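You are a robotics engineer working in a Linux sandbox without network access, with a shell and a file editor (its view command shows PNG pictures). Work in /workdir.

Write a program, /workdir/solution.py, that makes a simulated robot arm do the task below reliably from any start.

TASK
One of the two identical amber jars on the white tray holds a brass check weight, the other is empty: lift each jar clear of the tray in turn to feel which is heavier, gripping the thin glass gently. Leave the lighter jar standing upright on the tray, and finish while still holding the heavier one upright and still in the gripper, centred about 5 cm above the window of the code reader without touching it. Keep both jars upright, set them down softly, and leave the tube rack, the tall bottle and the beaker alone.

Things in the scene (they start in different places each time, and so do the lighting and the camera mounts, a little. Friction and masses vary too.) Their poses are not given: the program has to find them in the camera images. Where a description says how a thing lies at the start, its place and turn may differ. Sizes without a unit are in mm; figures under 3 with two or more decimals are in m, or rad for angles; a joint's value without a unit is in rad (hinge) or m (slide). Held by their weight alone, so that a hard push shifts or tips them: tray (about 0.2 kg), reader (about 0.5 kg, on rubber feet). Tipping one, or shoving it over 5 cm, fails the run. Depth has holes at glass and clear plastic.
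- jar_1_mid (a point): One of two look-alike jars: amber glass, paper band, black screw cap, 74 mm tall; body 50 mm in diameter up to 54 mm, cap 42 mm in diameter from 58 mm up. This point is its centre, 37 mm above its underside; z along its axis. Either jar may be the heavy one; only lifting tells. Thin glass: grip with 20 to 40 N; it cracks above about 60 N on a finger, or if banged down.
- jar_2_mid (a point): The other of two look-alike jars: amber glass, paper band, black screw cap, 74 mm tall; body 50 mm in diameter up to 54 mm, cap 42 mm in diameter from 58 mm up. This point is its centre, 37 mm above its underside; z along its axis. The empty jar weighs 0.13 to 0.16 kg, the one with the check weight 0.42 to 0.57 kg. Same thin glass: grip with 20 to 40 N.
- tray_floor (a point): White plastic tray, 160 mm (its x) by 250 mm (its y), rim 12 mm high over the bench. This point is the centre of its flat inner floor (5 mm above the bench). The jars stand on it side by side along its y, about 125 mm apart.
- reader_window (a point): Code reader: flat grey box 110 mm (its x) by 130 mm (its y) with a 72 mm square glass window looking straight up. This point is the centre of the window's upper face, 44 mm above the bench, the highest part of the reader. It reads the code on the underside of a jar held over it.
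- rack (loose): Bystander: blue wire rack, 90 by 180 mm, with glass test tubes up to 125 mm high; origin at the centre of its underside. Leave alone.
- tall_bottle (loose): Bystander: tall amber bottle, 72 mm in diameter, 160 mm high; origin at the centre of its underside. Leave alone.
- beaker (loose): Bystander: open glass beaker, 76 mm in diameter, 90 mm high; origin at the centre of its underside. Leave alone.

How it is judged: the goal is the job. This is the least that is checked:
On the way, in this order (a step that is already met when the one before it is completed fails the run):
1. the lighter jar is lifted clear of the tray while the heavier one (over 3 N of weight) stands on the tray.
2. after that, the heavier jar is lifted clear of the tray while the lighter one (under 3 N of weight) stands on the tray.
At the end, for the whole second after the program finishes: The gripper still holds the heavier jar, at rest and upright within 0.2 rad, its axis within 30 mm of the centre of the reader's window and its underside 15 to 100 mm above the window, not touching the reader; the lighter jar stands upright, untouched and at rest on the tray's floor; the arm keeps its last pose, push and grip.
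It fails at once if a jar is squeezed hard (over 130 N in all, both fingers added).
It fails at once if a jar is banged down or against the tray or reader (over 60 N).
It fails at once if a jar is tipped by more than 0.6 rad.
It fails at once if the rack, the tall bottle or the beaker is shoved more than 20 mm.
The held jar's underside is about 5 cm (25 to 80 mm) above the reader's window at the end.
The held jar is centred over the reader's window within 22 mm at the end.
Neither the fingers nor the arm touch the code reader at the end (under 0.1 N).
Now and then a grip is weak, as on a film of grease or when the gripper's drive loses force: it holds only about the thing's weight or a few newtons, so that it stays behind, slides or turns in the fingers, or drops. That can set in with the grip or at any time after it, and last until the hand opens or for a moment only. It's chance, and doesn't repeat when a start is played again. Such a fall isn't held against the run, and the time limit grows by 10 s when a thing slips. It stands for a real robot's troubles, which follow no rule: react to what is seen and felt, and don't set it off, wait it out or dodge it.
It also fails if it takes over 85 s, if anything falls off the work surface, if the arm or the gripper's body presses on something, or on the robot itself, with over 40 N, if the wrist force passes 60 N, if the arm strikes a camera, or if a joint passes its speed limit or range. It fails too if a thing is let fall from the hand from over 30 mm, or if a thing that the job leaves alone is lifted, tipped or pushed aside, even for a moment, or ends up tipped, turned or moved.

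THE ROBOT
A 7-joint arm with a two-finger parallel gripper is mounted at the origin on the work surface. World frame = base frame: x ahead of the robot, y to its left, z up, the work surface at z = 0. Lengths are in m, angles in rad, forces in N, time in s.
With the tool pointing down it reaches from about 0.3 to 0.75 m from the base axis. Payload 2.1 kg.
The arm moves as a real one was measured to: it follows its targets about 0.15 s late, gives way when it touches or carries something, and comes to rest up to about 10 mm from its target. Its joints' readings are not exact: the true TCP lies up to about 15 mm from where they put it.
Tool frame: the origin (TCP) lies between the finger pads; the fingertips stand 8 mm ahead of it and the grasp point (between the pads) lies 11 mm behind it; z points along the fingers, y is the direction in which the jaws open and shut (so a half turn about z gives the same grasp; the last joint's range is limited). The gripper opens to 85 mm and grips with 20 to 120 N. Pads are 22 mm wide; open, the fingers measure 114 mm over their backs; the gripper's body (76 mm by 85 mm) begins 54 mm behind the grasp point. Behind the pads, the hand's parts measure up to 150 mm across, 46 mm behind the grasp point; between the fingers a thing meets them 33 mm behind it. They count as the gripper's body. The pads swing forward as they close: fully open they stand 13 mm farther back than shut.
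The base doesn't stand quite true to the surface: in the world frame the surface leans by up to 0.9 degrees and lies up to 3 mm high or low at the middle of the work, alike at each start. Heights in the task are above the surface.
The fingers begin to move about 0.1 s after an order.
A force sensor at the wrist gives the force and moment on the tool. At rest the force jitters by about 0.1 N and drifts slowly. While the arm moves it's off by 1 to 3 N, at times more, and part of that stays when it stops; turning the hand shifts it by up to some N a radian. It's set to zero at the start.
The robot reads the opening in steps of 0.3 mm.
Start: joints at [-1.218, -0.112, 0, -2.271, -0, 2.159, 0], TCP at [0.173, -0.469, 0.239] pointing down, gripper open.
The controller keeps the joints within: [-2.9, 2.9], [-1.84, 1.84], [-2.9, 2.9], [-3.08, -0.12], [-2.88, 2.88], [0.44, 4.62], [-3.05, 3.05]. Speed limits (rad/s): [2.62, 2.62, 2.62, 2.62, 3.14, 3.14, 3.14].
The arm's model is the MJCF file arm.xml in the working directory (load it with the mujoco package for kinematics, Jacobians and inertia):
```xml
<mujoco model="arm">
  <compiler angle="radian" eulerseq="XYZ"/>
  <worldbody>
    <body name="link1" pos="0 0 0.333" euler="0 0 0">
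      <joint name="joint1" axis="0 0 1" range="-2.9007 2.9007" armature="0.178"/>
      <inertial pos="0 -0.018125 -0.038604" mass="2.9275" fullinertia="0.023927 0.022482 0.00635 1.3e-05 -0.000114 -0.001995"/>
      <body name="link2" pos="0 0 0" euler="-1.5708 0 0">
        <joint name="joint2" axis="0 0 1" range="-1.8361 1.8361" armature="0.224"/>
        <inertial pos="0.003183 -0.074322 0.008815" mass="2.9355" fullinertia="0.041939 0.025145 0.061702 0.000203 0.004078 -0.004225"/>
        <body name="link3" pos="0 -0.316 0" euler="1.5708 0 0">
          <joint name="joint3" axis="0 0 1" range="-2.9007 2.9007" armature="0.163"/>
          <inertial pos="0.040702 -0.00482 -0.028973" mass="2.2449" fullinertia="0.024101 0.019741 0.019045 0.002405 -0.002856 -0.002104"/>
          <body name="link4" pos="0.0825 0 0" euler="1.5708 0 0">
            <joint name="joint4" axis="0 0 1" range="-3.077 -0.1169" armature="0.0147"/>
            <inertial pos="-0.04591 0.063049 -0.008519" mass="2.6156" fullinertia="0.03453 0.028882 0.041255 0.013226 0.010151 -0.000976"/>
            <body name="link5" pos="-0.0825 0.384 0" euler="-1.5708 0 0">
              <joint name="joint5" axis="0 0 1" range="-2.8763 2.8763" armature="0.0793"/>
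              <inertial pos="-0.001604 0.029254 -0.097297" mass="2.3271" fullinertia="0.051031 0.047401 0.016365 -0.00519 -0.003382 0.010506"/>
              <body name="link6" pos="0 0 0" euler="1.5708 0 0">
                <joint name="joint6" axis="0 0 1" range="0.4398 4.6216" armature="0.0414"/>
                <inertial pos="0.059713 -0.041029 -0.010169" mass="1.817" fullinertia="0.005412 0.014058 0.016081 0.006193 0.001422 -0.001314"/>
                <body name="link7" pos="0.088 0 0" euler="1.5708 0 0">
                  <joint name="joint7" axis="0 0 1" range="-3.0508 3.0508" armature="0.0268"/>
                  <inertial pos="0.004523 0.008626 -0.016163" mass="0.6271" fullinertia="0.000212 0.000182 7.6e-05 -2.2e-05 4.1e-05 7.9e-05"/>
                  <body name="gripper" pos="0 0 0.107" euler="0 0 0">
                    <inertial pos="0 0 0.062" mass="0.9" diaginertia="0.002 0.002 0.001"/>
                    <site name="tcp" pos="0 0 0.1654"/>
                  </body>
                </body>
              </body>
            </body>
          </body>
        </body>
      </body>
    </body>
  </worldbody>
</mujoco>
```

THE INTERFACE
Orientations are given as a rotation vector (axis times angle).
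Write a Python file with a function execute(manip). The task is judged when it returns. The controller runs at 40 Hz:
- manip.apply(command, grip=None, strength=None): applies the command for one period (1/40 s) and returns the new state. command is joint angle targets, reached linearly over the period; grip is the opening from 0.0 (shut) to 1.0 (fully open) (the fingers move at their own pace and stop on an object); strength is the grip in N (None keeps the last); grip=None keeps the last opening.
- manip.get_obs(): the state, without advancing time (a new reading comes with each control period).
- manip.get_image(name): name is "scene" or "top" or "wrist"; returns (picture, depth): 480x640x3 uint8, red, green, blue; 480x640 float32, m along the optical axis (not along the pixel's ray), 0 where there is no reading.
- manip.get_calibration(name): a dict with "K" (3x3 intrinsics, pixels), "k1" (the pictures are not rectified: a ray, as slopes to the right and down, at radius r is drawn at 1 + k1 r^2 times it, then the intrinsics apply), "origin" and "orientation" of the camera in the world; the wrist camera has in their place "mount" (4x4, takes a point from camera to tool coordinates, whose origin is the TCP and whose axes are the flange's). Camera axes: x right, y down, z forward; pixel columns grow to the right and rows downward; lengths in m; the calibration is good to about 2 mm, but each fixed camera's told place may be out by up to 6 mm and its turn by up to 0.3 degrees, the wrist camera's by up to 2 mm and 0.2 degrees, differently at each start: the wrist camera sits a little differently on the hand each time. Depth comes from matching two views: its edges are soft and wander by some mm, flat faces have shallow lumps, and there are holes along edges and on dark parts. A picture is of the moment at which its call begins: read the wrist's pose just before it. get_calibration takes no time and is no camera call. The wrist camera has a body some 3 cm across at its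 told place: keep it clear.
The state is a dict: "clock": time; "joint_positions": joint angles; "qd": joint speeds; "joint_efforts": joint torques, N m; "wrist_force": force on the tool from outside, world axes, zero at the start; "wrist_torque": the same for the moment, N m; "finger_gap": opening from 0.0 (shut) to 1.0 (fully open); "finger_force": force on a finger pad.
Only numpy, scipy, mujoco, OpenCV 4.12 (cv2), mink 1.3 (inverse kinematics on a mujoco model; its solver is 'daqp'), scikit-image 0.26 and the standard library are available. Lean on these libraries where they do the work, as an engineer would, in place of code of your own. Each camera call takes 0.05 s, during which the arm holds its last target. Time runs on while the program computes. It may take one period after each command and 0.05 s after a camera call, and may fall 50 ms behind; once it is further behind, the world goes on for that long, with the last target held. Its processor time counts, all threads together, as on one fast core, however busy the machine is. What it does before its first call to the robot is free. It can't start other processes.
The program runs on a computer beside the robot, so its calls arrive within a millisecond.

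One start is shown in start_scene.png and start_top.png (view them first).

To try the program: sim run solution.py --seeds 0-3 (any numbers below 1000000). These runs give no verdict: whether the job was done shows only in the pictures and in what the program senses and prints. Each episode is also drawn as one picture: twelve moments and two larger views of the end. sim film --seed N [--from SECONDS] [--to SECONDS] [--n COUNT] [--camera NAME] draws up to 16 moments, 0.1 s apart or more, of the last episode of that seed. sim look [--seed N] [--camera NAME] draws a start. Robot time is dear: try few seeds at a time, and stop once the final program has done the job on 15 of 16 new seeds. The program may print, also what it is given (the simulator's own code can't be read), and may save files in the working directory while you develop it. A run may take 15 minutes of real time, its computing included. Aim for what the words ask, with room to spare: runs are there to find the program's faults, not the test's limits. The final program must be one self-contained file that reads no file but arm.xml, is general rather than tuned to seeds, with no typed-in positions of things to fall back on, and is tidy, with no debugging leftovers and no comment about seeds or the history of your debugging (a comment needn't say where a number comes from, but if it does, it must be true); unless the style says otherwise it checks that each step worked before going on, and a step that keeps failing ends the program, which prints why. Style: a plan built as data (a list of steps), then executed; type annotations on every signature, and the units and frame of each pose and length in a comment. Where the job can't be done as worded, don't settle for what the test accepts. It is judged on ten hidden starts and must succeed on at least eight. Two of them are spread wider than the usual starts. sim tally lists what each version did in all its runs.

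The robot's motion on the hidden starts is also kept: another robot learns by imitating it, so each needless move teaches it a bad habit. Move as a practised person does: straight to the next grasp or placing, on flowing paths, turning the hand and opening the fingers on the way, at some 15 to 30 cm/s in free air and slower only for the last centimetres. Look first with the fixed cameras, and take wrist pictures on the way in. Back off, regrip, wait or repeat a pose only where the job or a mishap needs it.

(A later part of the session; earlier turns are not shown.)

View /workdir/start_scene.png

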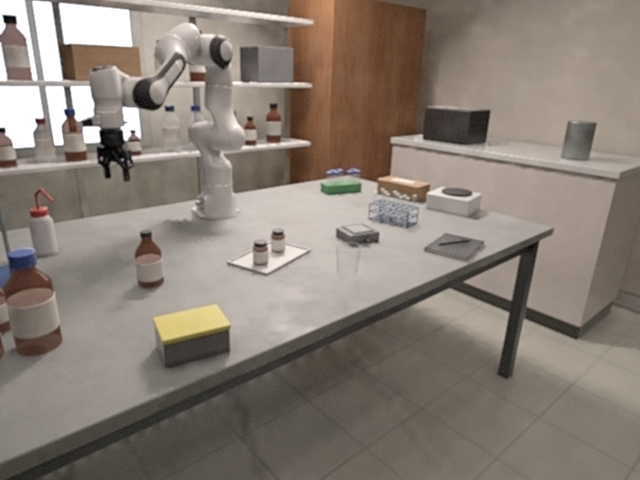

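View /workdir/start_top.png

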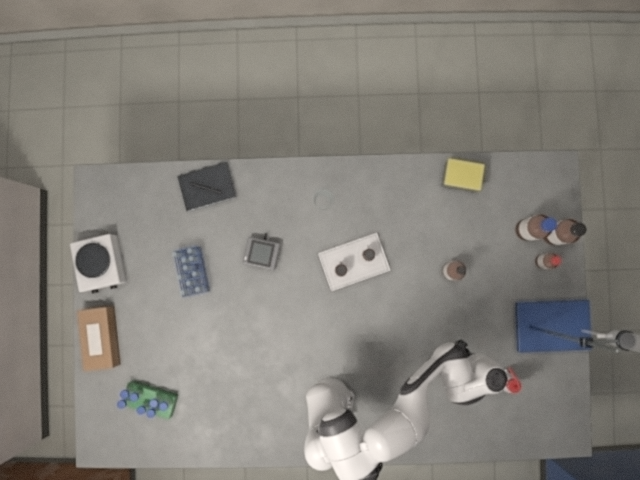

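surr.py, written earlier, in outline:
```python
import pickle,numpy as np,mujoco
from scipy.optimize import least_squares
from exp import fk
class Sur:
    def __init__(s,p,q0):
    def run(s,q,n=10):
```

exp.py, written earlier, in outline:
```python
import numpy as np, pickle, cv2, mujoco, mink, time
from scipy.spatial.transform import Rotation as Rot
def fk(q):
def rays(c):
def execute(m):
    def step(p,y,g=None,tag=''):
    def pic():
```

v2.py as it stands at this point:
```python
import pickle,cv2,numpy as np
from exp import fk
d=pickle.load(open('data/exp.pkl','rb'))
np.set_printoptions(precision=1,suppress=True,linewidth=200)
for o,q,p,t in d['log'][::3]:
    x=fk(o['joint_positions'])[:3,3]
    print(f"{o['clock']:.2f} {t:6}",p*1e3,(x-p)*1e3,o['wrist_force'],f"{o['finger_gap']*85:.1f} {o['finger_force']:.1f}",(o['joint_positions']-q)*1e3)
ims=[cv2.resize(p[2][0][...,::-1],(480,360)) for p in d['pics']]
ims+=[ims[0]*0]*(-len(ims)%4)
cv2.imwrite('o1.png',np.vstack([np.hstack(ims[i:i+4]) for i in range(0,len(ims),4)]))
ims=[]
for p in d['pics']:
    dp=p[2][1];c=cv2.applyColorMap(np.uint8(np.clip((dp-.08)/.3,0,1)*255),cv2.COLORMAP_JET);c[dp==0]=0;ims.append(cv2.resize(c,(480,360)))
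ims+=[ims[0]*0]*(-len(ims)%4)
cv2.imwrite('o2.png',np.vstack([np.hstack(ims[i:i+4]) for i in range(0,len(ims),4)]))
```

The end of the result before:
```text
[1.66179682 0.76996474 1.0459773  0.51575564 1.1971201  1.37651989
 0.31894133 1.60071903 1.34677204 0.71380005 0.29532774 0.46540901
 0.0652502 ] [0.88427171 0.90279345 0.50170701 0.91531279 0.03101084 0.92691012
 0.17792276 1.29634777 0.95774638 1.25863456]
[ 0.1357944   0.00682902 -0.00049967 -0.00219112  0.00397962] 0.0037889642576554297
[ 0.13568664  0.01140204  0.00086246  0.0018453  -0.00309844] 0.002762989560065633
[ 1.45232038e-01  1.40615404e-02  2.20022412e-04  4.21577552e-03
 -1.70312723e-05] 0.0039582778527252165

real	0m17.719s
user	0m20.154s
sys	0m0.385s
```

```bash
cd /workdir; cat > tune.py <<'E'
import numpy as np,mink,itertools
from surr import *;from exp import M,Rot
from scipy.signal import convolve
p=np.load('data/p.npy')
def path(w,v,T=.6):
    w=np.array(w);t=np.r_[0,np.cumsum(np.linalg.norm(np.diff(w[:,:3],axis=0),axis=1)/v)]
    ts=np.arange(-T,t[-1]+T,.025);P=np.stack([np.interp(ts,t,c) for c in w.T],1);k=np.hanning(int(T*40));return convolve(P,k[:,None]/k.sum(),'valid')
q0=np.array([-1.218,-.112,0,-2.271,0,2.159,0])
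def trial(kp,ki,kr,show=False):
    s=Sur(p,q0);cfg=mink.Configuration(M);cfg.update(q0);ft=mink.FrameTask('tcp','site',1,1);pt=mink.PostureTask(M,cost=np.array([0,0,.05,0,0,0,0]));pt.set_target(q0)
    A=[.54,-.23];B=[.47,-.12];y=-.35
    mv=[(path([[.173,-.469,.239,-1.218],[.48,-.27,.19,y],A+[.12,y],A+[.055,y],A+[.043,y]],[.27,.22,.15,.06]),0),
     (path([A+[.043,y],A+[.083,y]],[.12],.5),5),(path([A+[.083,y],A+[.05,y],A+[.043,y]],[.12,.03],.4),5),
     (path([A+[.043,y],A+[.105,y],B+[.105,y],B+[.055,y],B+[.043,y]],[.17,.22,.15,.06]),0),
     (path([B+[.043,y],B+[.083,y]],[.12],.5),5),(path([B+[.083,y],[.58,.2,.14,.3],[.6,.3,.135,.4]],[.25,.18]),5)]
    I=np.zeros(3);W=np.zeros(3);q=q0;H=[mv[0][0][0]]*3;ex=H[0].copy();out=[]
    for P,l in mv:
        s.load=l;E=[]
        for r in list(P)+[P[-1]]*20:
            ex+=(H[-3]-ex)*.28;T=fk(q);e=ex[:3]-T[:3,3];I+=ki*.025*e
            er=Rot.from_matrix(Rot.from_euler('z',ex[3]).as_matrix()@np.diag([1,-1,-1.])@T[:3,:3].T).as_rotvec();W+=kr*.025*er
            Rm=Rot.from_rotvec(W).as_matrix()@Rot.from_euler('z',r[3]).as_matrix()@np.diag([1,-1,-1.])
            ft.set_target(mink.SE3.from_rotation_and_translation(mink.SO3.from_matrix(Rm),r[:3]+I+kp*e))
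            cfg.integrate_inplace(mink.solve_ik(cfg,[ft,pt],1,'daqp',1e-6,limits=[]),1);q=s.run(cfg.q);H.append(r);E.append(np.r_[fk(q)[:3,3]-P[-1,:3],np.linalg.norm(er)])
        E=np.array(E)*1e3;n=len(P);out.append(' '.join('%.1f'%np.linalg.norm(E[i,:3]) for i in (n-1,n+5,n+11,n+19))+' r%d'%E[-1,3])
    print(kp,ki,kr,' | '.join(out))
for a in [(0,0,0),(0,2,0),(0,4,0),(.5,2,0),(.5,4,0),(.5,4,2),(1,3,0),(1,3,2),(1,6,0),(1,6,2),(1.5,6,2)]:trial(*a)
E
python tune.py
```

```text
0 0 0 4.7 4.2 4.2 4.2 r20 | 9.3 7.9 8.6 8.6 r15 | 8.2 6.7 6.6 6.6 r25 | 4.2 3.5 3.4 3.4 r21 | 9.9 7.5 8.1 8.1 r13 | 8.0 8.3 7.8 7.3 r25
0 2 0 5.5 5.4 5.3 4.9 r20 | 4.4 3.3 3.4 3.4 r13 | 3.8 3.1 3.3 3.3 r20 | 4.4 1.5 1.4 1.4 r14 | 5.8 3.8 2.7 2.9 r11 | 6.1 6.7 6.2 5.7 r27
0 4 0 2.4 2.6 2.6 1.8 r23 | 7.0 6.8 7.9 5.8 r14 | 6.2 6.4 6.0 1.8 r20 | 9.9 9.9 8.8 2.9 r10 | 7.9 7.8 7.5 5.6 r12 | 4.8 5.6 5.2 3.2 r26
0.5 2 0 3.7 3.7 3.7 3.7 r21 | 2.9 1.7 2.5 1.5 r12 | 2.4 2.6 2.5 2.3 r22 | 1.5 1.1 1.0 0.9 r16 | 3.0 2.7 3.2 2.4 r11 | 4.5 5.5 4.5 3.7 r25
0.5 4 0 2.8 2.9 2.6 1.8 r22 | 5.4 5.7 5.3 1.7 r12 | 5.6 5.5 2.2 1.0 r20 | 4.3 4.4 2.9 1.3 r14 | 6.8 6.9 5.9 2.0 r11 | 4.7 6.3 5.0 2.4 r20
0.5 4 2 3.6 2.2 0.8 0.3 r5 | 5.6 5.3 4.6 0.5 r14 | 4.8 4.2 2.1 1.4 r11 | 4.0 4.4 3.9 2.8 r20 | 6.8 5.8 5.1 2.2 r9 | 4.9 5.7 5.5 2.1 r22
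1 3 0 2.6 2.5 2.0 1.9 r22 | 4.2 4.0 2.2 1.1 r12 | 3.1 1.5 1.8 0.3 r21 | 1.6 0.8 0.7 0.7 r20 | 4.9 5.1 1.8 0.9 r12 | 7.8 5.2 3.2 3.9 r17
1 3 2 3.6 3.0 2.4 1.1 r3 | 4.5 3.1 2.9 0.6 r10 | 2.2 2.4 1.8 1.7 r7 | 1.5 1.2 0.4 0.5 r16 | 5.3 5.1 0.4 0.6 r7 | 6.9 3.7 4.7 3.0 r22
1 6 0 13.7 14.3 5.8 15.2 r24 | 11.3 18.1 17.7 7.3 r10 | 14.5 30.7 6.7 16.1 r32 | 81.5 13.2 106.0 113.3 r35 | 56.4 213.1 87.2 53.8 r310 | 231.0 168.9 282.9 209.3 r500
1 6 2 8.3 7.0 3.5 5.3 r16 | 8.5 6.4 4.2 2.5 r8 | 6.0 2.9 3.0 1.2 r4 | 3.4 2.4 2.2 2.0 r18 | 7.9 7.7 0.8 1.2 r9 | 22.1 16.7 8.4 19.4 r31
1.5 6 2 5.5 58.5 69.1 61.3 r90 | 67.4 203.8 289.8 274.1 r454 | 437.9 859.9 830.2 1091.0 r2695 | 929.7 851.7 836.1 625.6 r2463 | 975.2 830.0 785.4 991.9 r3096 | 1425.7 601.7 793.5 1261.8 r400
WARNING: Nan, Inf or huge value in QACC at DOF 0. The simulation is unstable. Time = 6.4750.
```

```bash
cd /workdir; cat > solution.py <<'E'
"""Weigh two jars by hand and hold the heavier one over the code reader.

Units are m, rad, N and s. Positions are in the base frame (x ahead, y left, z up) unless marked
"tool frame". The hand always points down, so a pose is (x, y, z, yaw) of the TCP, yaw being the
heading of the tool's x axis. The top camera gives the layout; wrist pictures taken on the way in
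correct it, which also cancels the error in the joint readings.
"""
from __future__ import annotations

from collections import deque
from dataclasses import dataclass
from typing import Any, Callable, Iterator, Sequence

import cv2
import mink
import mujoco
import numpy as np
from scipy import optimize, signal
from scipy.spatial.transform import Rotation

Array = np.ndarray
cv2.setNumThreads(1)

DT = 0.025                  # s, control period
UP = np.array([0.0, 0.0, 1.0])

# The things (m).
JAR_HEIGHT = 0.074
JAR_RADIUS = 0.025
CAP_RADIUS = 0.021
TRAY_FLOOR = 0.005          # above the bench
TRAY_REACH = 0.150          # from the tray's centre to its corners
WINDOW_HEIGHT = 0.044       # above the bench
WINDOW_SIDE = 0.072
READER_REACH = 0.090        # from the window's centre to the reader's corners
BYSTANDER_HEIGHT = 0.160    # of the tallest one; taken for all, as glass gives no depth

# The hand (m).
FULL_GAP = 0.085
FINGERTIP = 0.008           # ahead of the TCP
HAND_HALF_SIZE = np.array([0.040, 0.075])   # tool frame x, y

# The job.
GRIP_FORCE = 30.0           # N
GRASP_DEPTH = 0.037         # m, TCP below the top of the cap: pads on the body, palm clear
WEIGH_HEIGHT = 0.040        # m, underside above where the jar stood
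SHOW_HEIGHT = 0.050         # m, underside above the window
CLEARANCE = 0.022           # m, kept over whatever is passed
MIN_WEIGHT_GAP = 1.2        # N, about half the least true difference between the jars
SLIP_DISTANCE = 0.004       # m, shift of the cap in the hand that counts as a slip
MAX_TILT = 0.10             # rad, from upright
MAX_ATTEMPTS = 4            # per step

# Speeds (m/s).
TRAVEL_SPEED = 0.26
VERTICAL_SPEED = 0.17
ARRIVAL_SPEED = 0.07
TOUCH_SPEED = 0.03


class StepFailed(Exception):
    """A step did not have the effect it should have; the message says why."""


# ---------------------------------------------------------------------------- seeing

@dataclass
class View:
    """One picture, in the base frame."""
    grey: Array     # HxW brightness
    valid: Array    # HxW, true where there is depth
    points: Array   # HxWx3, m
    rays: Array     # HxWx3, direction of each pixel
    origin: Array   # m, the camera's place
    tool: Array     # 4x4, tool frame to base frame when it was taken

    def project(self, mask: Array, height: float) -> Array:
        """Where the masked pixels' rays meet the level z = height (m); Nx2, m."""
        rays = self.rays[mask]
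        return np.float32(self.origin[:2] + rays[:, :2] * (height - self.origin[2]) / rays[:, 2:])


class Camera:
    """Turns a camera's pictures into views, keeping every stride-th pixel."""

    def __init__(self, manip: Any, name: str, stride: int) -> None:
        self.manip, self.name, self.stride = manip, name, stride
        self.calibration = manip.get_calibration(name)
        rows, columns = np.mgrid[0:480:stride, 0:640:stride].astype(np.float32)
        slopes = cv2.undistortPoints(np.dstack([columns, rows]).reshape(-1, 1, 2), self.calibration["K"],
                                     np.array([self.calibration["k1"], 0.0, 0.0, 0.0]))
        self.rays = np.dstack([slopes.reshape(*rows.shape, 2), np.ones_like(rows)])   # camera frame

    def view(self, tool: Array) -> View:
        """Take a picture; tool (4x4, m) takes the tool frame to the base frame just now."""
        if "mount" in self.calibration:
            pose = tool @ self.calibration["mount"]
            turn, origin = pose[:3, :3], pose[:3, 3]
        else:
            turn = Rotation.from_rotvec(self.calibration["orientation"]).as_matrix()
            origin = self.calibration["origin"]
        colour, depth = (np.ascontiguousarray(image[::self.stride, ::self.stride])
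                         for image in self.manip.get_image(self.name))
        depth = np.where(depth > 0, depth, cv2.medianBlur(depth, 3))    # fills lone holes only
        rays = cv2.transform(self.rays, turn)
        points = rays * depth[..., None] + np.float32(origin)
        return View(cv2.cvtColor(colour, cv2.COLOR_RGB2GRAY), depth > 0, points, rays, origin, tool)


def grow(mask: Array, pixels: int) -> Array:
    """The mask widened by so many pixels."""
    disc = cv2.getStructuringElement(cv2.MORPH_ELLIPSE, (2 * pixels + 1,) * 2)
    return cv2.dilate(np.uint8(mask), disc) > 0


def solid(mask: Array) -> Array:
    """The mask without its specks and thin lines."""
    return cv2.morphologyEx(np.uint8(mask), cv2.MORPH_OPEN, np.ones((3, 3), np.uint8)) > 0


def blobs(mask: Array, least: int, most: int) -> Iterator[Array]:
    """The mask's connected parts that have from least to most pixels."""
    count, labels, stats, _ = cv2.connectedComponentsWithStats(np.uint8(mask), connectivity=4)
    return (labels == i for i in range(1, count) if least <= stats[i, cv2.CC_STAT_AREA] <= most)


def fit_plane(points: Array) -> tuple[Array, Array]:
    """A point (m) on the plane through the Nx3 points (m), and its upward normal."""
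    centre = points.mean(axis=0, dtype=float)
    normal = np.linalg.eigh(np.cov(points.T))[1][:, 0]
    return centre, normal * np.sign(normal[2])


def apart(a: Array, b: Array) -> Array:
    """Horizontal distance (m) between points (m), or rows of points."""
    return np.linalg.norm(a[..., :2] - b[..., :2], axis=-1)


@dataclass
class Layout:
    """Where things are (m, base frame)."""
    caps: Array         # 2x3, centre of the top of each jar's cap
    tray: Array         # centre of the tray's floor, taken as midway between the jars
    window: Array       # centre of the reader's window
    window_yaw: float   # rad
    obstacles: Array    # Nx3, points on top of the reader and the bystanders

    def shift(self, offset: Array) -> None:
        """Move everything by offset (m)."""
        for points in (self.caps, self.tray, self.window, self.obstacles):
            points += offset


def survey_bench(view: View) -> Layout:
    """Find the jars, the reader and the bystanders in a view from the top camera."""
    level = view.origin[:2] - view.rays[..., :2] * view.origin[2] / view.rays[..., 2:]   # m, at z = 0
    radius = np.linalg.norm(level, axis=-1)
    robot = grow(view.valid & (view.points[..., 2] > 0.22), 6)
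    in_reach = (radius > 0.25) & (radius < 0.9) & (level[..., 0] > 0.05) & ~robot
    bench, height = in_reach & view.valid, view.points[..., 2]
    for tolerance in (0.035, 0.012):
        centre, normal = fit_plane(view.points[bench & (abs(height) < tolerance)][::7])
        height = (view.points - np.float32(centre)) @ np.float32(normal)   # m, above the bench

    things = solid(in_reach & (~view.valid | (height > 0.025)))
    caps = survey_jars(view, things, height, float(np.median(view.grey[bench])))
    window, window_yaw = survey_window(view, in_reach & ~view.valid, height)
    spots = view.project(things, BYSTANDER_HEIGHT / 2)
    spots = spots[apart(spots[:, None], caps).min(axis=1) > 2 * JAR_RADIUS][::3]
    tops = np.where(apart(spots, window) < READER_REACH + 0.02, WINDOW_HEIGHT, BYSTANDER_HEIGHT)
    return Layout(caps, caps.mean(axis=0) - JAR_HEIGHT * UP, window, window_yaw, np.c_[spots, tops])


def survey_jars(view: View, things: Array, height: Array, bench_grey: float) -> Array:
    """The caps (2x3, m): the pair of jar-sized things that stand out darkest on a white ground."""
    top = TRAY_FLOOR + JAR_HEIGHT
    found = []
    for blob in blobs(things, 50, 400):
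        _, radius = cv2.minEnclosingCircle(view.project(blob, top))
        heights = height[blob & view.valid]
        if 0.016 < radius < 0.042 and heights.size and abs(np.percentile(heights, 80) - top) < 0.03:
            around = np.median(view.grey[grow(blob, 6) & ~grow(blob, 2)])
            contrast = (around - np.median(view.grey[blob])) / bench_grey
            found.append((contrast, np.append(view.project(blob, top - 0.01).mean(axis=0), top)))
    pairs = [(min(a[0], b[0]), np.array([a[1], b[1]])) for i, a in enumerate(found) for b in found[:i]
             if 0.08 < apart(a[1], b[1]) < 0.19 and min(a[0], b[0]) > 0.25]
    if not pairs:
        raise StepFailed("the top camera shows no pair of jars")
    return max(pairs, key=lambda pair: pair[0])[1]


def survey_window(view: View, holes: Array, height: Array) -> tuple[Array, float]:
    """The window's centre (m) and yaw (rad): a square hole in the depth, in a rim of its height."""
    found = []
    for blob in blobs(solid(holes), 150, 900):
        spots = view.project(blob, WINDOW_HEIGHT)
        centre, sides, degrees = cv2.minAreaRect(spots)
        rim = height[grow(blob, 2) & view.valid]
        misfit = (np.abs(np.array(sides) - WINDOW_SIDE).max() + abs(np.median(rim) - WINDOW_HEIGHT)
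                  + abs(np.sqrt(cv2.contourArea(cv2.convexHull(spots))) - WINDOW_SIDE))
        if misfit < 0.04:
            found.append((misfit, np.append(centre, WINDOW_HEIGHT), float(np.radians(degrees))))
    if not found:
        raise StepFailed("the top camera shows no reader window")
    return min(found, key=lambda candidate: candidate[0])[1:]


@dataclass
class Cap:
    """The top of a jar as the wrist camera sees it."""
    centre: Array   # m, base frame
    axis: Array     # unit vector, base frame
    seat: Array     # m, the centre in the tool frame

    @property
    def upright(self) -> bool:
        return bool(self.axis[2] > np.cos(MAX_TILT))


def find_caps(view: View) -> list[Cap]:
    """All flat, roughly level discs of a cap's size in a wrist view."""
    normals = np.cross(cv2.Sobel(view.points, -1, 1, 0, ksize=5), cv2.Sobel(view.points, -1, 0, 1, ksize=5))
    flat = view.valid & (normals[..., 2] ** 2 > 2.0 * (normals[..., 0] ** 2 + normals[..., 1] ** 2))
    caps = []
    for blob in blobs(solid(flat), 120, 7000):
        centre, axis = fit_plane(view.points[blob])
        near = view.points[grow(blob, 8) & view.valid] - centre
        face = near[(abs(near @ axis) < 0.0015) & (np.linalg.norm(near, axis=1) < 1.5 * CAP_RADIUS)]
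        if len(face) < 120 or axis[2] < 0.8:
            continue
        outline = cv2.convexHull(np.float32(face[:, :2] * 1000))    # mm
        moments = cv2.moments(outline)
        radius = np.sqrt(moments["m00"] / axis[2] / np.pi) / 1000
        if abs(radius - CAP_RADIUS) < 0.0025 and cv2.minEnclosingCircle(outline)[1] / 1000 < 1.13 * radius:
            middle = np.array([moments["m10"], moments["m01"]]) / moments["m00"] / 1000
            centre = centre + np.append(middle, -middle @ axis[:2] / axis[2])
            caps.append(Cap(centre, axis, (centre - view.tool[:3, 3]) @ view.tool[:3, :3]))
    return caps


def find_window(view: View, guess: Array, yaw: float) -> Array | None:
    """The window's centre (m), by fitting a square near guess (m) and yaw (rad) to its visible edges."""
    height = view.points[..., 2]
    top = view.valid & (abs(height - guess[2]) < 0.018) & (apart(view.points, np.float32(guess)) < 0.085)
    in_front = grow(view.valid & (height > guess[2] + 0.025), 5)
    glass = solid(~view.valid)
    rim = top & grow(glass, 1) & ~in_front
    if rim.sum() < 40:
        return None
    level = float(np.median(height[top & grow(glass, 5) & ~in_front]))
    edge = view.project(rim, level).astype(float)

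    def in_square(fit: Array) -> Array:
        """The edge (Nx2, m) in the frame of a square at fit = x, y (m), yaw (rad)."""
        return (edge - fit[:2]) @ Rotation.from_euler("z", fit[2]).as_matrix()[:2, :2]

    def misfit(fit: Array) -> Array:
        return abs(in_square(fit)).max(axis=1) - WINDOW_SIDE / 2

    fit = optimize.least_squares(misfit, [*guess[:2], yaw], loss="soft_l1", f_scale=0.002,
                                 x_scale=[1, 1, 20], max_nfev=20)
    on_edge = abs(fit.fun) < 0.003
    sides = np.bincount(abs(in_square(fit.x)[on_edge]).argmax(axis=1), minlength=2)
    if on_edge.mean() < 0.75 or sides.min() < 10:
        return None
    return np.append(fit.x[:2], level)


# ---------------------------------------------------------------------------- moving

class Path:
    """Hand poses, one a period, through waypoints with the corners and speed changes rounded off."""

    def __init__(self, start: Array, legs: Sequence[tuple[Array, float]], yaw: float, blend: float) -> None:
        """From the pose start along legs (end point in m, speed in m/s), turning to yaw (rad) on the
        way across; blend (s) is the time that each change of velocity takes."""
        points = np.array([start[:3], *(point for point, _ in legs)])
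        across = np.cumsum(np.r_[0.0, apart(points[1:], points[:-1]) + 1e-6])
        poses = np.c_[points, start[3] + (yaw - start[3]) * across / across[-1]]
        steps = np.diff(poses, axis=0)
        durations = np.maximum(np.linalg.norm(steps[:, :3], axis=1) / [speed for _, speed in legs],
                               abs(steps[:, 3]) / 1.2)    # turning at 1.2 rad/s at most
        times = np.cumsum(np.r_[0.0, durations + 1e-6])
        ticks = np.arange(-blend + DT, times[-1] + blend, DT)
        corners = np.column_stack([np.interp(ticks, times, column) for column in poses.T])
        window = signal.windows.cosine(round(blend / DT))[:, None]
        self.poses = signal.convolve(corners, window / window.sum(), "valid", method="direct")
        self.index = 0

    @property
    def goal(self) -> Array:
        """The end point (m)."""
        return self.poses[-1, :3].copy()

    def retarget(self, goal: Array) -> None:
        """Bend the rest of the path smoothly so that it ends at goal (m)."""
        shift = goal - self.goal
        ticks = int(10 + np.linalg.norm(shift) / 0.003)
        missing = max(0, self.index + ticks + 1 - len(self.poses))
        self.poses = np.pad(self.poses, ((0, missing), (0, 0)), mode="edge")
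        share = np.clip((np.arange(len(self.poses)) - self.index) / ticks, 0, 1)
        self.poses[:, :3] += np.outer(share * share * (3 - 2 * share), shift)


class Arm:
    """Follows hand poses, and trims out the sag and stiction that the joint readings show."""

    def __init__(self, manip: Any, model: mujoco.MjModel) -> None:
        self.manip = manip
        self.state = manip.get_obs()
        self.wrist = Camera(manip, "wrist", 2)
        self.measured = mink.Configuration(model)
        self.commanded = mink.Configuration(model, self.state["joint_positions"])
        self.hand_task = mink.FrameTask("tcp", "site", position_cost=1.0, orientation_cost=1.0)
        self.elbow_task = mink.PostureTask(model, cost=np.array([0, 0, 0.05, 0, 0, 0, 0]))
        self.elbow_task.set_target_from_configuration(self.commanded)
        self.limits = [mink.ConfigurationLimit(model, min_distance_from_limits=0.05)]
        self.tool = self.read_tool()                    # 4x4, tool frame to base frame
        self.pose = np.append(self.tcp, np.arctan2(self.tool[1, 0], self.tool[0, 0]))   # last ordered
        self.orders = deque([self.tcp] * 3, maxlen=3)   # m, the last positions ordered
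        self.expected = self.tcp                        # m, where lag alone would put the TCP
        self.trim = np.zeros(3)                         # m, added to the ordered position
        self.opening = FULL_GAP                         # m, ordered
        self.lifts = deque([0.0], maxlen=10)            # N, the last upward forces on the tool

    @property
    def tcp(self) -> Array:
        """The TCP (m) by the joint readings."""
        return self.tool[:3, 3].copy()

    @property
    def gap(self) -> float:
        """The opening (m) as read."""
        return self.state["finger_gap"] * FULL_GAP

    @property
    def clock(self) -> float:
        return self.state["clock"]

    def read_tool(self) -> Array:
        """The tool frame (4x4, m) in the base frame by the joint readings."""
        self.measured.update(self.state["joint_positions"])
        return self.measured.get_transform_frame_to_world("tcp", "site").as_matrix()

    def read(self, state: dict[str, Any]) -> None:
        """Take in a new state and advance the model of the arm's lag to its time."""
        for _ in range(round((state["clock"] - self.clock) / DT)):
            self.orders.append(self.pose[:3])
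            self.expected = self.expected + 0.28 * (self.orders[0] - self.expected)
        self.state = state
        self.tool = self.read_tool()
        self.lifts.append(state["wrist_force"][2])

    def order(self, pose: Array, trimming: bool = True) -> None:
        """Order a pose (m, rad) for one period; the trim is best frozen at rest and in contact."""
        if trimming:
            self.error = np.clip(self.expected - self.tcp, -0.015, 0.015)
            self.trim = np.clip(self.trim + 2.0 * DT * self.error, -0.02, 0.02)
        turn = mink.SO3.from_z_radians(pose[3]) @ mink.SO3.from_x_radians(np.pi)
        self.hand_task.set_target(
            mink.SE3.from_rotation_and_translation(turn, pose[:3] + self.trim + 0.5 * self.error))
        velocity = mink.solve_ik(self.commanded, [self.hand_task, self.elbow_task], DT, "daqp",
                                 damping=1e-4, limits=self.limits)
        self.commanded.integrate_inplace(velocity, DT)
        self.pose = pose.copy()
        self.read(self.manip.apply(self.commanded.q, self.opening / FULL_GAP, GRIP_FORCE))

    def hold(self, seconds: float) -> Iterator[None]:
        """Keep the joint targets as they are, yielding after each period."""
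        for _ in range(round(seconds / DT)):
            self.read(self.manip.apply(self.commanded.q, self.opening / FULL_GAP, GRIP_FORCE))
            yield

    def look(self) -> View:
        """Take a wrist picture."""
        view = self.wrist.view(self.tool)
        self.read(self.manip.get_obs())
        return view

    def follow(self, path: Path, look_due: Callable[[], bool] = lambda: False) -> Iterator[View | None]:
        """Run along the path, yielding after each period, with a wrist view whenever one is due."""
        self.read(self.manip.get_obs())
        began = self.clock
        while path.index < len(path.poses) - 1:
            looking = look_due()
            # The target stands still during a picture, so it is first put one period ahead.
            path.index = min(round((self.clock - began) / DT) + 1 + looking, len(path.poses) - 1)
            self.order(path.poses[path.index])
            yield self.look() if looking else None


# ---------------------------------------------------------------------------- the job

@dataclass
class Grip:
    """A jar in the hand."""
    jar: int
    stood: Array    # m, base frame, centre of its underside when it was taken
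    seat: Array     # m, tool frame, centre of its cap when it was taken
    gap: float      # m, the opening when it was taken
    tare: float     # N, upward force on the empty hand just before
    cap: Cap        # as last seen


class Job:
    """The actions that the plan is made of, and what they have found out."""
    layout: Layout

    def __init__(self, manip: Any, model: mujoco.MjModel) -> None:
        self.arm = Arm(manip, model)
        self.top = Camera(manip, "top", 1)
        self.registered = False                 # whether the layout is tied to the joint readings yet
        self.grip: Grip | None = None
        self.weights: dict[int, float] = {}     # N, by jar

    # ---- planning moves

    def surroundings(self, jar: int) -> Array:
        """Points (Nx3, m) on top of everything that is in the way when handling this jar."""
        return np.vstack([self.layout.obstacles, self.layout.caps[1 - jar]])

    def grasp_yaw(self, jar: int) -> float:
        """The yaw (rad) that leaves the hand room at the jar with the least turning."""
        cap, points = self.layout.caps[jar], self.surroundings(jar)
        offsets = (points[points[:, 2] > cap[2] - GRASP_DEPTH - 2 * FINGERTIP] - cap)[:, :2]
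        beside = apart(cap, self.arm.pose) < 0.2
        easiest = self.arm.pose[3] if beside else np.arctan2(*self.layout.tray[1::-1])

        def merit(turn: float) -> float:
            local = offsets @ Rotation.from_euler("z", easiest + turn).as_matrix()[:2, :2]
            return (abs(local) - HAND_HALF_SIZE).max(axis=1).min(initial=0.03) - 0.002 * abs(turn)

        return float(easiest + max(np.linspace(-np.pi / 2, np.pi / 2, 13), key=merit))

    def crossing(self, start: Array, end: Array, jar: int, hang: float) -> list[tuple[Array, float]]:
        """Legs from start to end (m): straight, but over anything in the way of a hand or load that
        reaches hang (m) below the TCP."""
        line = np.linspace(start, end, 30)
        points = self.surroundings(jar)
        passed = apart(line[:, None], points) < 0.085
        needed = np.where(passed, points[:, 2], -np.inf).max(axis=1) + CLEARANCE + hang
        blocked = line[needed > line[:, 2]]
        over = [np.append(point[:2], needed.max()) for point in blocked[[0, -1]]] if len(blocked) else []
        return [(point, TRAVEL_SPEED) for point in (*over, end)]

    def free_spot(self, grip: Grip) -> Array:
        """The nearest place (m) to stand the held jar: where it stood, the bench, or the window."""
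        layout, here = self.layout, self.arm.pose
        bench = np.linspace(grip.stood, layout.window, 30)
        bench[:, 2] = layout.tray[2] - TRAY_FLOOR
        free = ((apart(bench, layout.tray) > TRAY_REACH + 2 * JAR_RADIUS)
                & (apart(bench[:, None], self.surroundings(grip.jar)).min(axis=1) > 0.085))
        return min([grip.stood, layout.window, *bench[free]], key=lambda spot: apart(spot, here))

    # ---- checks

    def sight_jar(self, view: View, jar: int, within: float) -> Cap | None:
        """Update a free-standing jar's place from a view, if it is within so far (m) of where expected."""
        caps = self.layout.caps
        seen = [cap for cap in find_caps(view) if cap.upright and apart(cap.centre, caps[jar]) < within
                and apart(cap.centre, caps[1 - jar]) > 1.6 * JAR_RADIUS and cap.centre[2] < 0.145]
        if not seen:
            return None
        cap = min(seen, key=lambda cap: apart(cap.centre, caps[jar]))
        if not self.registered:
            self.layout.shift(cap.centre - caps[jar])
            self.registered = True
        caps[jar] = cap.centre
        return cap

    @staticmethod
    def cap_in_hand(view: View) -> Cap | None:
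        """The cap between or just below the fingers, if there is one."""
        return next((cap for cap in find_caps(view) if np.linalg.norm(cap.seat[:2]) < JAR_RADIUS
                     and cap.seat[2] < 2 * FINGERTIP), None)

    def check_grip(self, view: View | None = None) -> None:
        """Raise if the fingers, or the view if there is one, show that the jar is slipping."""
        arm, grip = self.arm, self.grip
        if arm.gap < grip.gap - 0.003:
            raise StepFailed("the jar slid out from between the pads")
        if arm.state["finger_force"] < GRIP_FORCE / 3:
            raise StepFailed("the grip lost its force")
        if view is not None:
            cap = self.cap_in_hand(view)
            if cap is None or not cap.upright or np.linalg.norm(cap.seat - grip.seat) > SLIP_DISTANCE:
                raise StepFailed("the jar moved in the hand")
            grip.cap = cap

    # ---- parts of actions

    def reach(self, jar: int) -> None:
        """Bring the open hand down round a jar, correcting its aim by wrist pictures on the way."""
        arm, caps = self.arm, self.layout.caps
        here, goal = arm.pose[:3], caps[jar] - GRASP_DEPTH * UP
        clear = GRASP_DEPTH + FINGERTIP + CLEARANCE     # m, rise that takes the fingertips over a cap
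        legs = []
        if apart(here, goal) > 0.012:
            above = goal + (clear if self.registered else clear + 0.04) * UP
            leave = np.append(here[:2], max(here[2], goal[2] + clear))
            legs = [(leave, VERTICAL_SPEED), *self.crossing(leave, above, jar, FINGERTIP)]
        legs += [(goal + min(0.01, max(0.0, here[2] - goal[2]) + len(legs)) * UP, VERTICAL_SPEED),
                 (goal, ARRIVAL_SPEED)]
        path = Path(arm.pose, legs, self.grasp_yaw(jar), 0.5)
        sighted = len(legs) == 2
        marks = [] if sighted else [0.08] if self.registered else [0.16, 0.125, 0.08]   # m from the goal

        def look_due() -> bool:
            return bool(marks) and np.linalg.norm(arm.tcp - path.goal) < marks[0]

        arm.opening = FULL_GAP
        for view in arm.follow(path, look_due):
            if view is not None:
                marks.pop(0)
                if self.sight_jar(view, jar, 0.05):
                    sighted = True
                    path.retarget(caps[jar] - GRASP_DEPTH * UP)
                if not marks and not sighted:
                    raise StepFailed("the jar is not where it was expected")
            if arm.lifts[-1] > 15.0:
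                raise StepFailed("the hand met something on its way to the jar")

    def close(self, jar: int) -> None:
        """Close the fingers on the jar, slowing for the touch, while the hand settles."""
        arm = self.arm
        for opening in np.r_[np.full(8, 0.056), np.linspace(0.055, 0.046, 6)]:
            arm.opening = opening
            arm.order(arm.pose)
            if arm.state["finger_force"] < 0.1 and arm.gap > 0.055:
                tare = float(np.mean(list(arm.lifts)[-5:]))
        arm.opening = 0.0
        squeezed = 0
        for _ in arm.hold(0.8):
            squeezed += arm.state["finger_force"] > GRIP_FORCE * 2 / 3
            if squeezed == 2:
                break
        cap = self.cap_in_hand(arm.look())
        if cap is None or squeezed < 2 or abs(arm.gap - 2 * JAR_RADIUS) > 0.005:
            raise StepFailed("the fingers did not get a firm hold of the jar's body")
        self.grip = Grip(jar, cap.centre - JAR_HEIGHT * UP, cap.seat, arm.gap, tare, cap)

    def lower(self, spot: Array) -> None:
        """Lower the held jar until it stands on spot (m), creeping for the last millimetres."""
        arm, grip = self.arm, self.grip
        here = arm.pose[:3]
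        goal = spot + JAR_HEIGHT * UP - arm.tool[:3, :3] @ grip.cap.seat
        if arm.tcp[2] - goal[2] < 0.002 and apart(here, goal) < 0.01:
            return
        legs = [(np.append(goal[:2], min(here[2], goal[2] + 0.006)), VERTICAL_SPEED * 0.75),
                (goal - 0.014 * UP, TOUCH_SPEED)]
        if apart(here, goal) > 0.02:
            legs.insert(0, (np.append(goal[:2], here[2]), TRAVEL_SPEED))
        for _ in arm.follow(Path(arm.pose, legs, arm.pose[3], 0.4)):
            borne = np.mean(list(arm.lifts)[-2:]) > grip.tare + 1.0
            if borne and arm.tcp[2] < goal[2] + 0.004 or arm.lifts[-1] > grip.tare + 6.0:
                return
            if arm.gap < CAP_RADIUS:
                return

    def release(self) -> None:
        """Open the fingers and wait until they are off the jar."""
        self.arm.opening = FULL_GAP
        self.grip = None
        for _ in self.arm.hold(0.8):
            if self.arm.gap > 2 * JAR_RADIUS + 0.008:
                break

    def search(self, jar: int) -> None:
        """Find a jar that got away, from where the hand is or else from higher up."""
        arm = self.arm
        if self.sight_jar(arm.look(), jar, 0.2):
            return
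        up = np.append(arm.pose[:2], max(arm.pose[2], 0.16))
        above = np.append(self.layout.caps[jar, :2], 0.22)
        for _ in arm.follow(Path(arm.pose, [(up, VERTICAL_SPEED), (above, TRAVEL_SPEED)], arm.pose[3], 0.5)):
            pass
        if not self.sight_jar(arm.look(), jar, 0.3):
            raise StepFailed("no upright jar can be seen where it was lost")

    def recover(self, jar: int) -> None:
        """After a mishap: stand the jar down if it is still in the hand, let go, and find it again."""
        arm, grip = self.arm, self.grip
        if grip is not None:
            self.layout.caps[jar, :2] = arm.tcp[:2]
            cap = self.cap_in_hand(arm.look())
            if cap is not None:
                grip.cap = cap
                self.lower(self.free_spot(grip))
        self.release()
        self.search(jar)

    # ---- actions

    def survey(self, jar: int) -> None:
        """Find everything with the top camera; the jar nearer the hand becomes the first."""
        self.layout = survey_bench(self.top.view(self.arm.tool))
        self.layout.caps = self.layout.caps[np.argsort(apart(self.layout.caps, self.arm.pose))]

    def take(self, jar: int) -> None:
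        """Grasp the jar by its body from above, unless it is in the hand already."""
        if self.grip is None:
            self.reach(jar)
            self.close(jar)

    def weigh(self, jar: int) -> None:
        """Lift the jar clear and feel its weight at rest."""
        self.take(jar)
        arm, grip = self.arm, self.grip
        for _ in arm.follow(Path(arm.pose, [(arm.pose[:3] + WEIGH_HEIGHT * UP, VERTICAL_SPEED)], arm.pose[3], 0.45)):
            self.check_grip()
        for _ in arm.hold(0.5):
            self.check_grip()
        weight = grip.tare - float(np.mean(arm.lifts))
        self.check_grip(arm.look())
        if grip.cap.centre[2] - JAR_HEIGHT - grip.stood[2] < WEIGH_HEIGHT / 2:
            raise StepFailed("the jar did not come clear of the tray")
        self.weights[jar] = weight
        print(f"jar {jar + 1} weighs {weight:.1f} N")

    def put_back(self, jar: int) -> None:
        """Stand the jar softly where it stood, let go, and see that it stands."""
        if self.grip is not None:
            self.lower(self.grip.stood)
            self.release()
        cap = self.sight_jar(self.arm.look(), jar, 0.05)
        if cap is None or abs(cap.centre[2] - JAR_HEIGHT - self.layout.tray[2]) > 0.01:
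            raise StepFailed("the jar does not stand upright on the tray")

    def compare(self, jar: int) -> None:
        """Make sure that the weights tell the jars apart."""
        if abs(self.weights[FIRST] - self.weights[SECOND]) < MIN_WEIGHT_GAP:
            raise StepFailed("the two jars feel alike")

    def show(self, jar: int) -> None:
        """Carry the jar over the reader's window, steering by wrist pictures, and hold it there."""
        self.take(jar)
        arm, grip, layout = self.arm, self.grip, self.layout

        def goal() -> Array:
            """The TCP (m) that puts the jar, as it sits in the hand, over the window."""
            return layout.window + (SHOW_HEIGHT + JAR_HEIGHT) * UP - (grip.cap.seat @ arm.tool[:3, :3].T)

        here, end = arm.pose[:3], goal()
        hang = JAR_HEIGHT + grip.seat[2]    # m, the underside below the TCP
        leave = np.append(here[:2], max(here[2], grip.stood[2] + hang + 0.03))
        near = end + (leave - end) * [1, 1, 0] * min(1.0, 0.1 / max(apart(leave, end), 1e-3))
        legs = [(leave, VERTICAL_SPEED), *self.crossing(leave, near, jar, hang), (end, VERTICAL_SPEED)]
        swing = np.arctan2(end[1], end[0]) - np.arctan2(here[1], here[0])
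        path = Path(arm.pose, legs, arm.pose[3] + swing, 0.6)
        last_look = arm.clock

        def look_due() -> bool:
            return arm.clock - last_look > 0.45

        sighted = False
        for view in arm.follow(path, look_due):
            self.check_grip(view)
            if view is not None:
                last_look = arm.clock
                if apart(arm.tcp, end) > 0.02 and self.sight_window(view):
                    sighted = True
                    path.retarget(goal())
        for _ in range(MAX_ATTEMPTS):
            for _ in range(12):
                arm.order(arm.pose)
                self.check_grip()
            view = arm.look()
            self.check_grip(view)
            sighted |= self.sight_window(view)
            miss = goal() - arm.tcp
            if sighted and np.linalg.norm(miss) < 0.008:
                print(f"holding jar {jar + 1} {1000 * (SHOW_HEIGHT - miss[2]):.0f} mm above the window, "
                      f"{1000 * np.linalg.norm(miss[:2]):.0f} mm off its centre")
                return
            for _ in arm.follow(Path(arm.pose, [(goal(), ARRIVAL_SPEED)], arm.pose[3], 0.4)):
                self.check_grip()
        raise StepFailed("the jar could not be seen to be centred over the window")

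    def sight_window(self, view: View) -> bool:
        """Update the window's place from a view, if it shows there."""
        window = find_window(view, self.layout.window, self.layout.window_yaw)
        if window is not None:
            self.layout.window = window
        return window is not None


# ---------------------------------------------------------------------------- the plan

FIRST, SECOND = 0, 1


@dataclass(frozen=True)
class Step:
    """An action on a jar; with only_if_heavier, it is skipped unless that jar proved the heavier."""
    action: Callable[[Job, int], None]
    jar: int
    only_if_heavier: int | None = None


PLAN = [
    Step(Job.survey, FIRST),
    Step(Job.weigh, FIRST),
    Step(Job.put_back, FIRST),
    Step(Job.weigh, SECOND),
    Step(Job.compare, SECOND),
    Step(Job.show, SECOND, only_if_heavier=SECOND),
    Step(Job.put_back, SECOND, only_if_heavier=FIRST),
    Step(Job.show, FIRST, only_if_heavier=FIRST),
]


def run_step(job: Job, step: Step) -> None:
    """Do a step, recovering from a failure and trying again a few times."""
    for attempt in range(1, MAX_ATTEMPTS + 1):
        try:
            return step.action(job, step.jar)
        except StepFailed as failure:
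            if attempt == MAX_ATTEMPTS:
                raise
            print(f"{job.arm.clock:.1f} s, {step.action.__name__}: {failure}; trying again")
            if step.action is not Job.survey:
                job.recover(step.jar)


def execute(manip: Any) -> None:
    """Run the plan on the robot."""
    job = Job(manip, mujoco.MjModel.from_xml_path("arm.xml"))
    for step in PLAN:
        if step.only_if_heavier is not None and step.only_if_heavier != max(job.weights, key=job.weights.get):
            continue
        try:
            run_step(job, step)
        except StepFailed as failure:
            print(f"giving up at {step.action.__name__}: {failure}")
            return
E
cat > tp.py <<'E'
import pickle,time,glob,numpy as np,solution as S
np.set_printoptions(precision=1,suppress=True,linewidth=200)
class F:
    def __init__(s,c,i):s.c,s.i=c,i
    def get_calibration(s,n):return s.c
    def get_image(s,n):return s.i
if __name__=='__main__':
  for f in sorted(glob.glob('data/seed*')):
    d=pickle.load(open(f,'rb'))
    for k in('top','top2'):
        t=time.process_time();L=S.survey_bench(S.Camera(F(d['top_cal'],d[k]),'top',1).view(np.eye(4)));print(f,L.caps.ravel()*1e3,L.window*1e3,round(L.window_yaw,2),len(L.obstacles),round(time.process_time()-t,3))
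    if 'seed1' in f:L1=L
  d=pickle.load(open('data/exp.pkl','rb'));m=F(d['wc'],None);c=S.Camera(m,'wrist',2)
  for o,T,i in d['pics']:
    m.i=i;t=time.process_time();v=c.view(T);caps=S.find_caps(v);w=S.find_window(v,L1.window+[.003,-.015,0],L1.window_yaw);t=time.process_time()-t
    print('%.2f %.3f'%(o['clock'],t),T[:3,3]*1e3,'W',None if w is None else w*1e3,*[(c_.centre*1e3,c_.seat*1e3,round(float(np.arccos(c_.axis[2])),3)) for c_ in caps])
E
python tp.py | sed 's/array//g'
```

```text
data/seed0.pkl [479.  232.1  79.  551.  338.7  79. ] [ 592.9 -267.8   44. ] 0.17 914 0.236
data/seed0.pkl [479.4 232.   79.  550.2 334.8  79. ] [ 592.9 -267.8   44. ] 0.17 938 0.122
data/seed1.pkl [ 470.2  -96.5   79.   537.  -209.9   79. ] [595.  303.1  44. ] 1.56 864 0.123
data/seed1.pkl [ 471.9  -97.    79.   535.8 -209.7   79. ] [595.  303.1  44. ] 1.56 850 0.083
data/seed2.pkl [539.8  87.2  79.  582.7 203.   79. ] [ 478.9 -287.2   44. ] 1.21 917 0.097
data/seed2.pkl [540.8  87.8  79.  582.8 205.3  79. ] [ 478.9 -287.2   44. ] 1.21 893 0.086
data/seed3.pkl [ 456.5 -110.8   79.   478.  -229.4   79. ] [391.4 260.1  44. ] 1.28 813 0.099
data/seed3.pkl [ 455.7 -110.4   79.   477.9 -229.8   79. ] [391.4 260.1  44. ] 1.28 799 0.112
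data/seed4.pkl [480.8 258.4  79.  516.  377.8  79. ] [ 504.9 -176.1   44. ] 1.3 866 0.09
data/seed4.pkl [480.3 258.9  79.  517.7 377.   79. ] [ 504.9 -176.1   44. ] 1.3 886 0.091
data/seed5.pkl [ 486.4 -287.3   79.   509.3 -167.7   79. ] [435.  338.6  44. ] 1.2 927 0.102
data/seed5.pkl [ 488.3 -290.8   79.   510.7 -168.    79. ] [434.4 338.9  44. ] 1.2 941 0.1
data/seed6.pkl [595.9 338.2  79.  610.2 217.5  79. ] [ 513.9 -143.1   44. ] 1.44 944 0.092
data/seed6.pkl [596.4 339.3  79.  611.1 215.3  79. ] [ 513.9 -143.1   44. ] 1.44 901 0.086
data/seed7.pkl [ 556.  -331.9   79.   578.9 -214.9   79. ] [537.2 327.7  44. ] 0.26 878 0.096
data/seed7.pkl [ 554.6 -329.8   79.   577.7 -214.    79. ] [537.2 327.7  44. ] 0.26 897 0.093
1.85 0.016 [ 382.6 -308.7  218.1] W None (([ 471.7, -121.7,   76. ]), ([ -19.5, -206.2,  142.1]), 0.031) (([ 540.4, -232.8,   78.6]), ([  97. , -147. ,  138.3]), 0.025)
2.45 0.011 [ 491.9 -231.8  205.5] W None (([ 475.4, -124.3,   78.4]), ([ -34.4, -102.8,  127.4]), 0.026) (([ 543.2, -235. ,   81.5]), ([ 51.4,  -5.3, 124. ]), 0.018)
3.67 0.009 [ 535.9 -209.3  199.5] W None (([ 476.7, -124.2,   78.8]), ([-61.5, -84. , 120.2]), 0.026) (([ 543.6, -235.6,   82.1]), ([  7.3,  26.2, 117.4]), 0.022)
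4.20 0.010 [ 532.1 -207.7  174.2] W None (([ 476.4, -123.9,   78.9]), ([-55.5, -81.9,  97. ]), 0.02) (([ 543.8, -234.1,   82. ]), ([13.6, 27.1, 91.7]), 0.02)
5.17 0.012 [ 535.1 -208.6  108. ] W None (([ 476.6, -122.1,   79. ]), ([-59.5, -85.2,  31.1]), 0.03) (([ 544.3, -232.4,   82.1]), ([10. , 24. , 25.5]), 0.026)
6.83 0.016 [ 541.3 -231.1   48.7] W None (([ 544. , -231.7,   81.9]), ([  2.2,   0.4, -33.2]), 0.021)
8.07 0.015 [ 542.1 -231.5   49.2] W None (([ 544.8, -231.6,   81.9]), ([  2.3,  -0.1, -32.7]), 0.017)
9.72 0.014 [ 549.5 -234.6   69.5] W None (([ 551.7, -234.6,  102.2]), ([  2.4,   0. , -32.7]), 0.033)
11.57 0.014 [ 540.  -230.7   49.3] W None (([ 541.8, -231.7,   82. ]), ([  1.2,   0.7, -32.7]), 0.013)
12.43 0.015 [ 540.9 -231.    46.4] W None (([ 542.6, -229.9,   81.8]), ([  1.1,  -1.4, -35.5]), 0.02)
14.78 0.011 [ 551.  -235.2  141.5] W None (([ 476.2, -123.4,   78.5]), ([ -77.3, -111. ,   61.4]), 0.02) (([ 550.5, -234.8,  175.6]), ([ -0.1,  -0.2, -34.1]), 0.045)
15.82 0.016 [ 561.7 -111.6  135.1] W None (([ 479.4, -122.4,   80.7]), ([-81.3,   9.5,  56.1]), 0.026) (([ 562.6, -111.1,  169.2]), ([  0.2,  -0.8, -34.1]), 0.016)
16.12 0.014 [565.3 -19.5 135.2] W None (([ 481.7, -120.9,   81.9]), ([-84.3,  99.8,  55.1]), 0.03) (([566.7, -19. , 169.3]), ([  0.5,  -0.6, -34.1]), 0.016)
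16.43 0.025 [565.5  81.5 138.3] W [606.  283.1  43.1] (([566.6,  82.6, 172.4]), ([  0.4,  -1.1, -34.1]), 0.02)
16.73 0.022 [574.6 173.6 137.6] W [608.4 283.8  44.7] (([574.5, 174.1, 171.7]), ([  0.1,  -0.8, -34.1]), 0.028)
17.15 0.021 [586.8 270.5 134.3] W [609.4 284.2  45.8]
18.57 0.022 [593.9 303.4 132.2] W [609.8 282.4  46.6] (([593.7, 303.7, 166.3]), ([ -0. ,  -0.7, -34.1]), 0.032)
```

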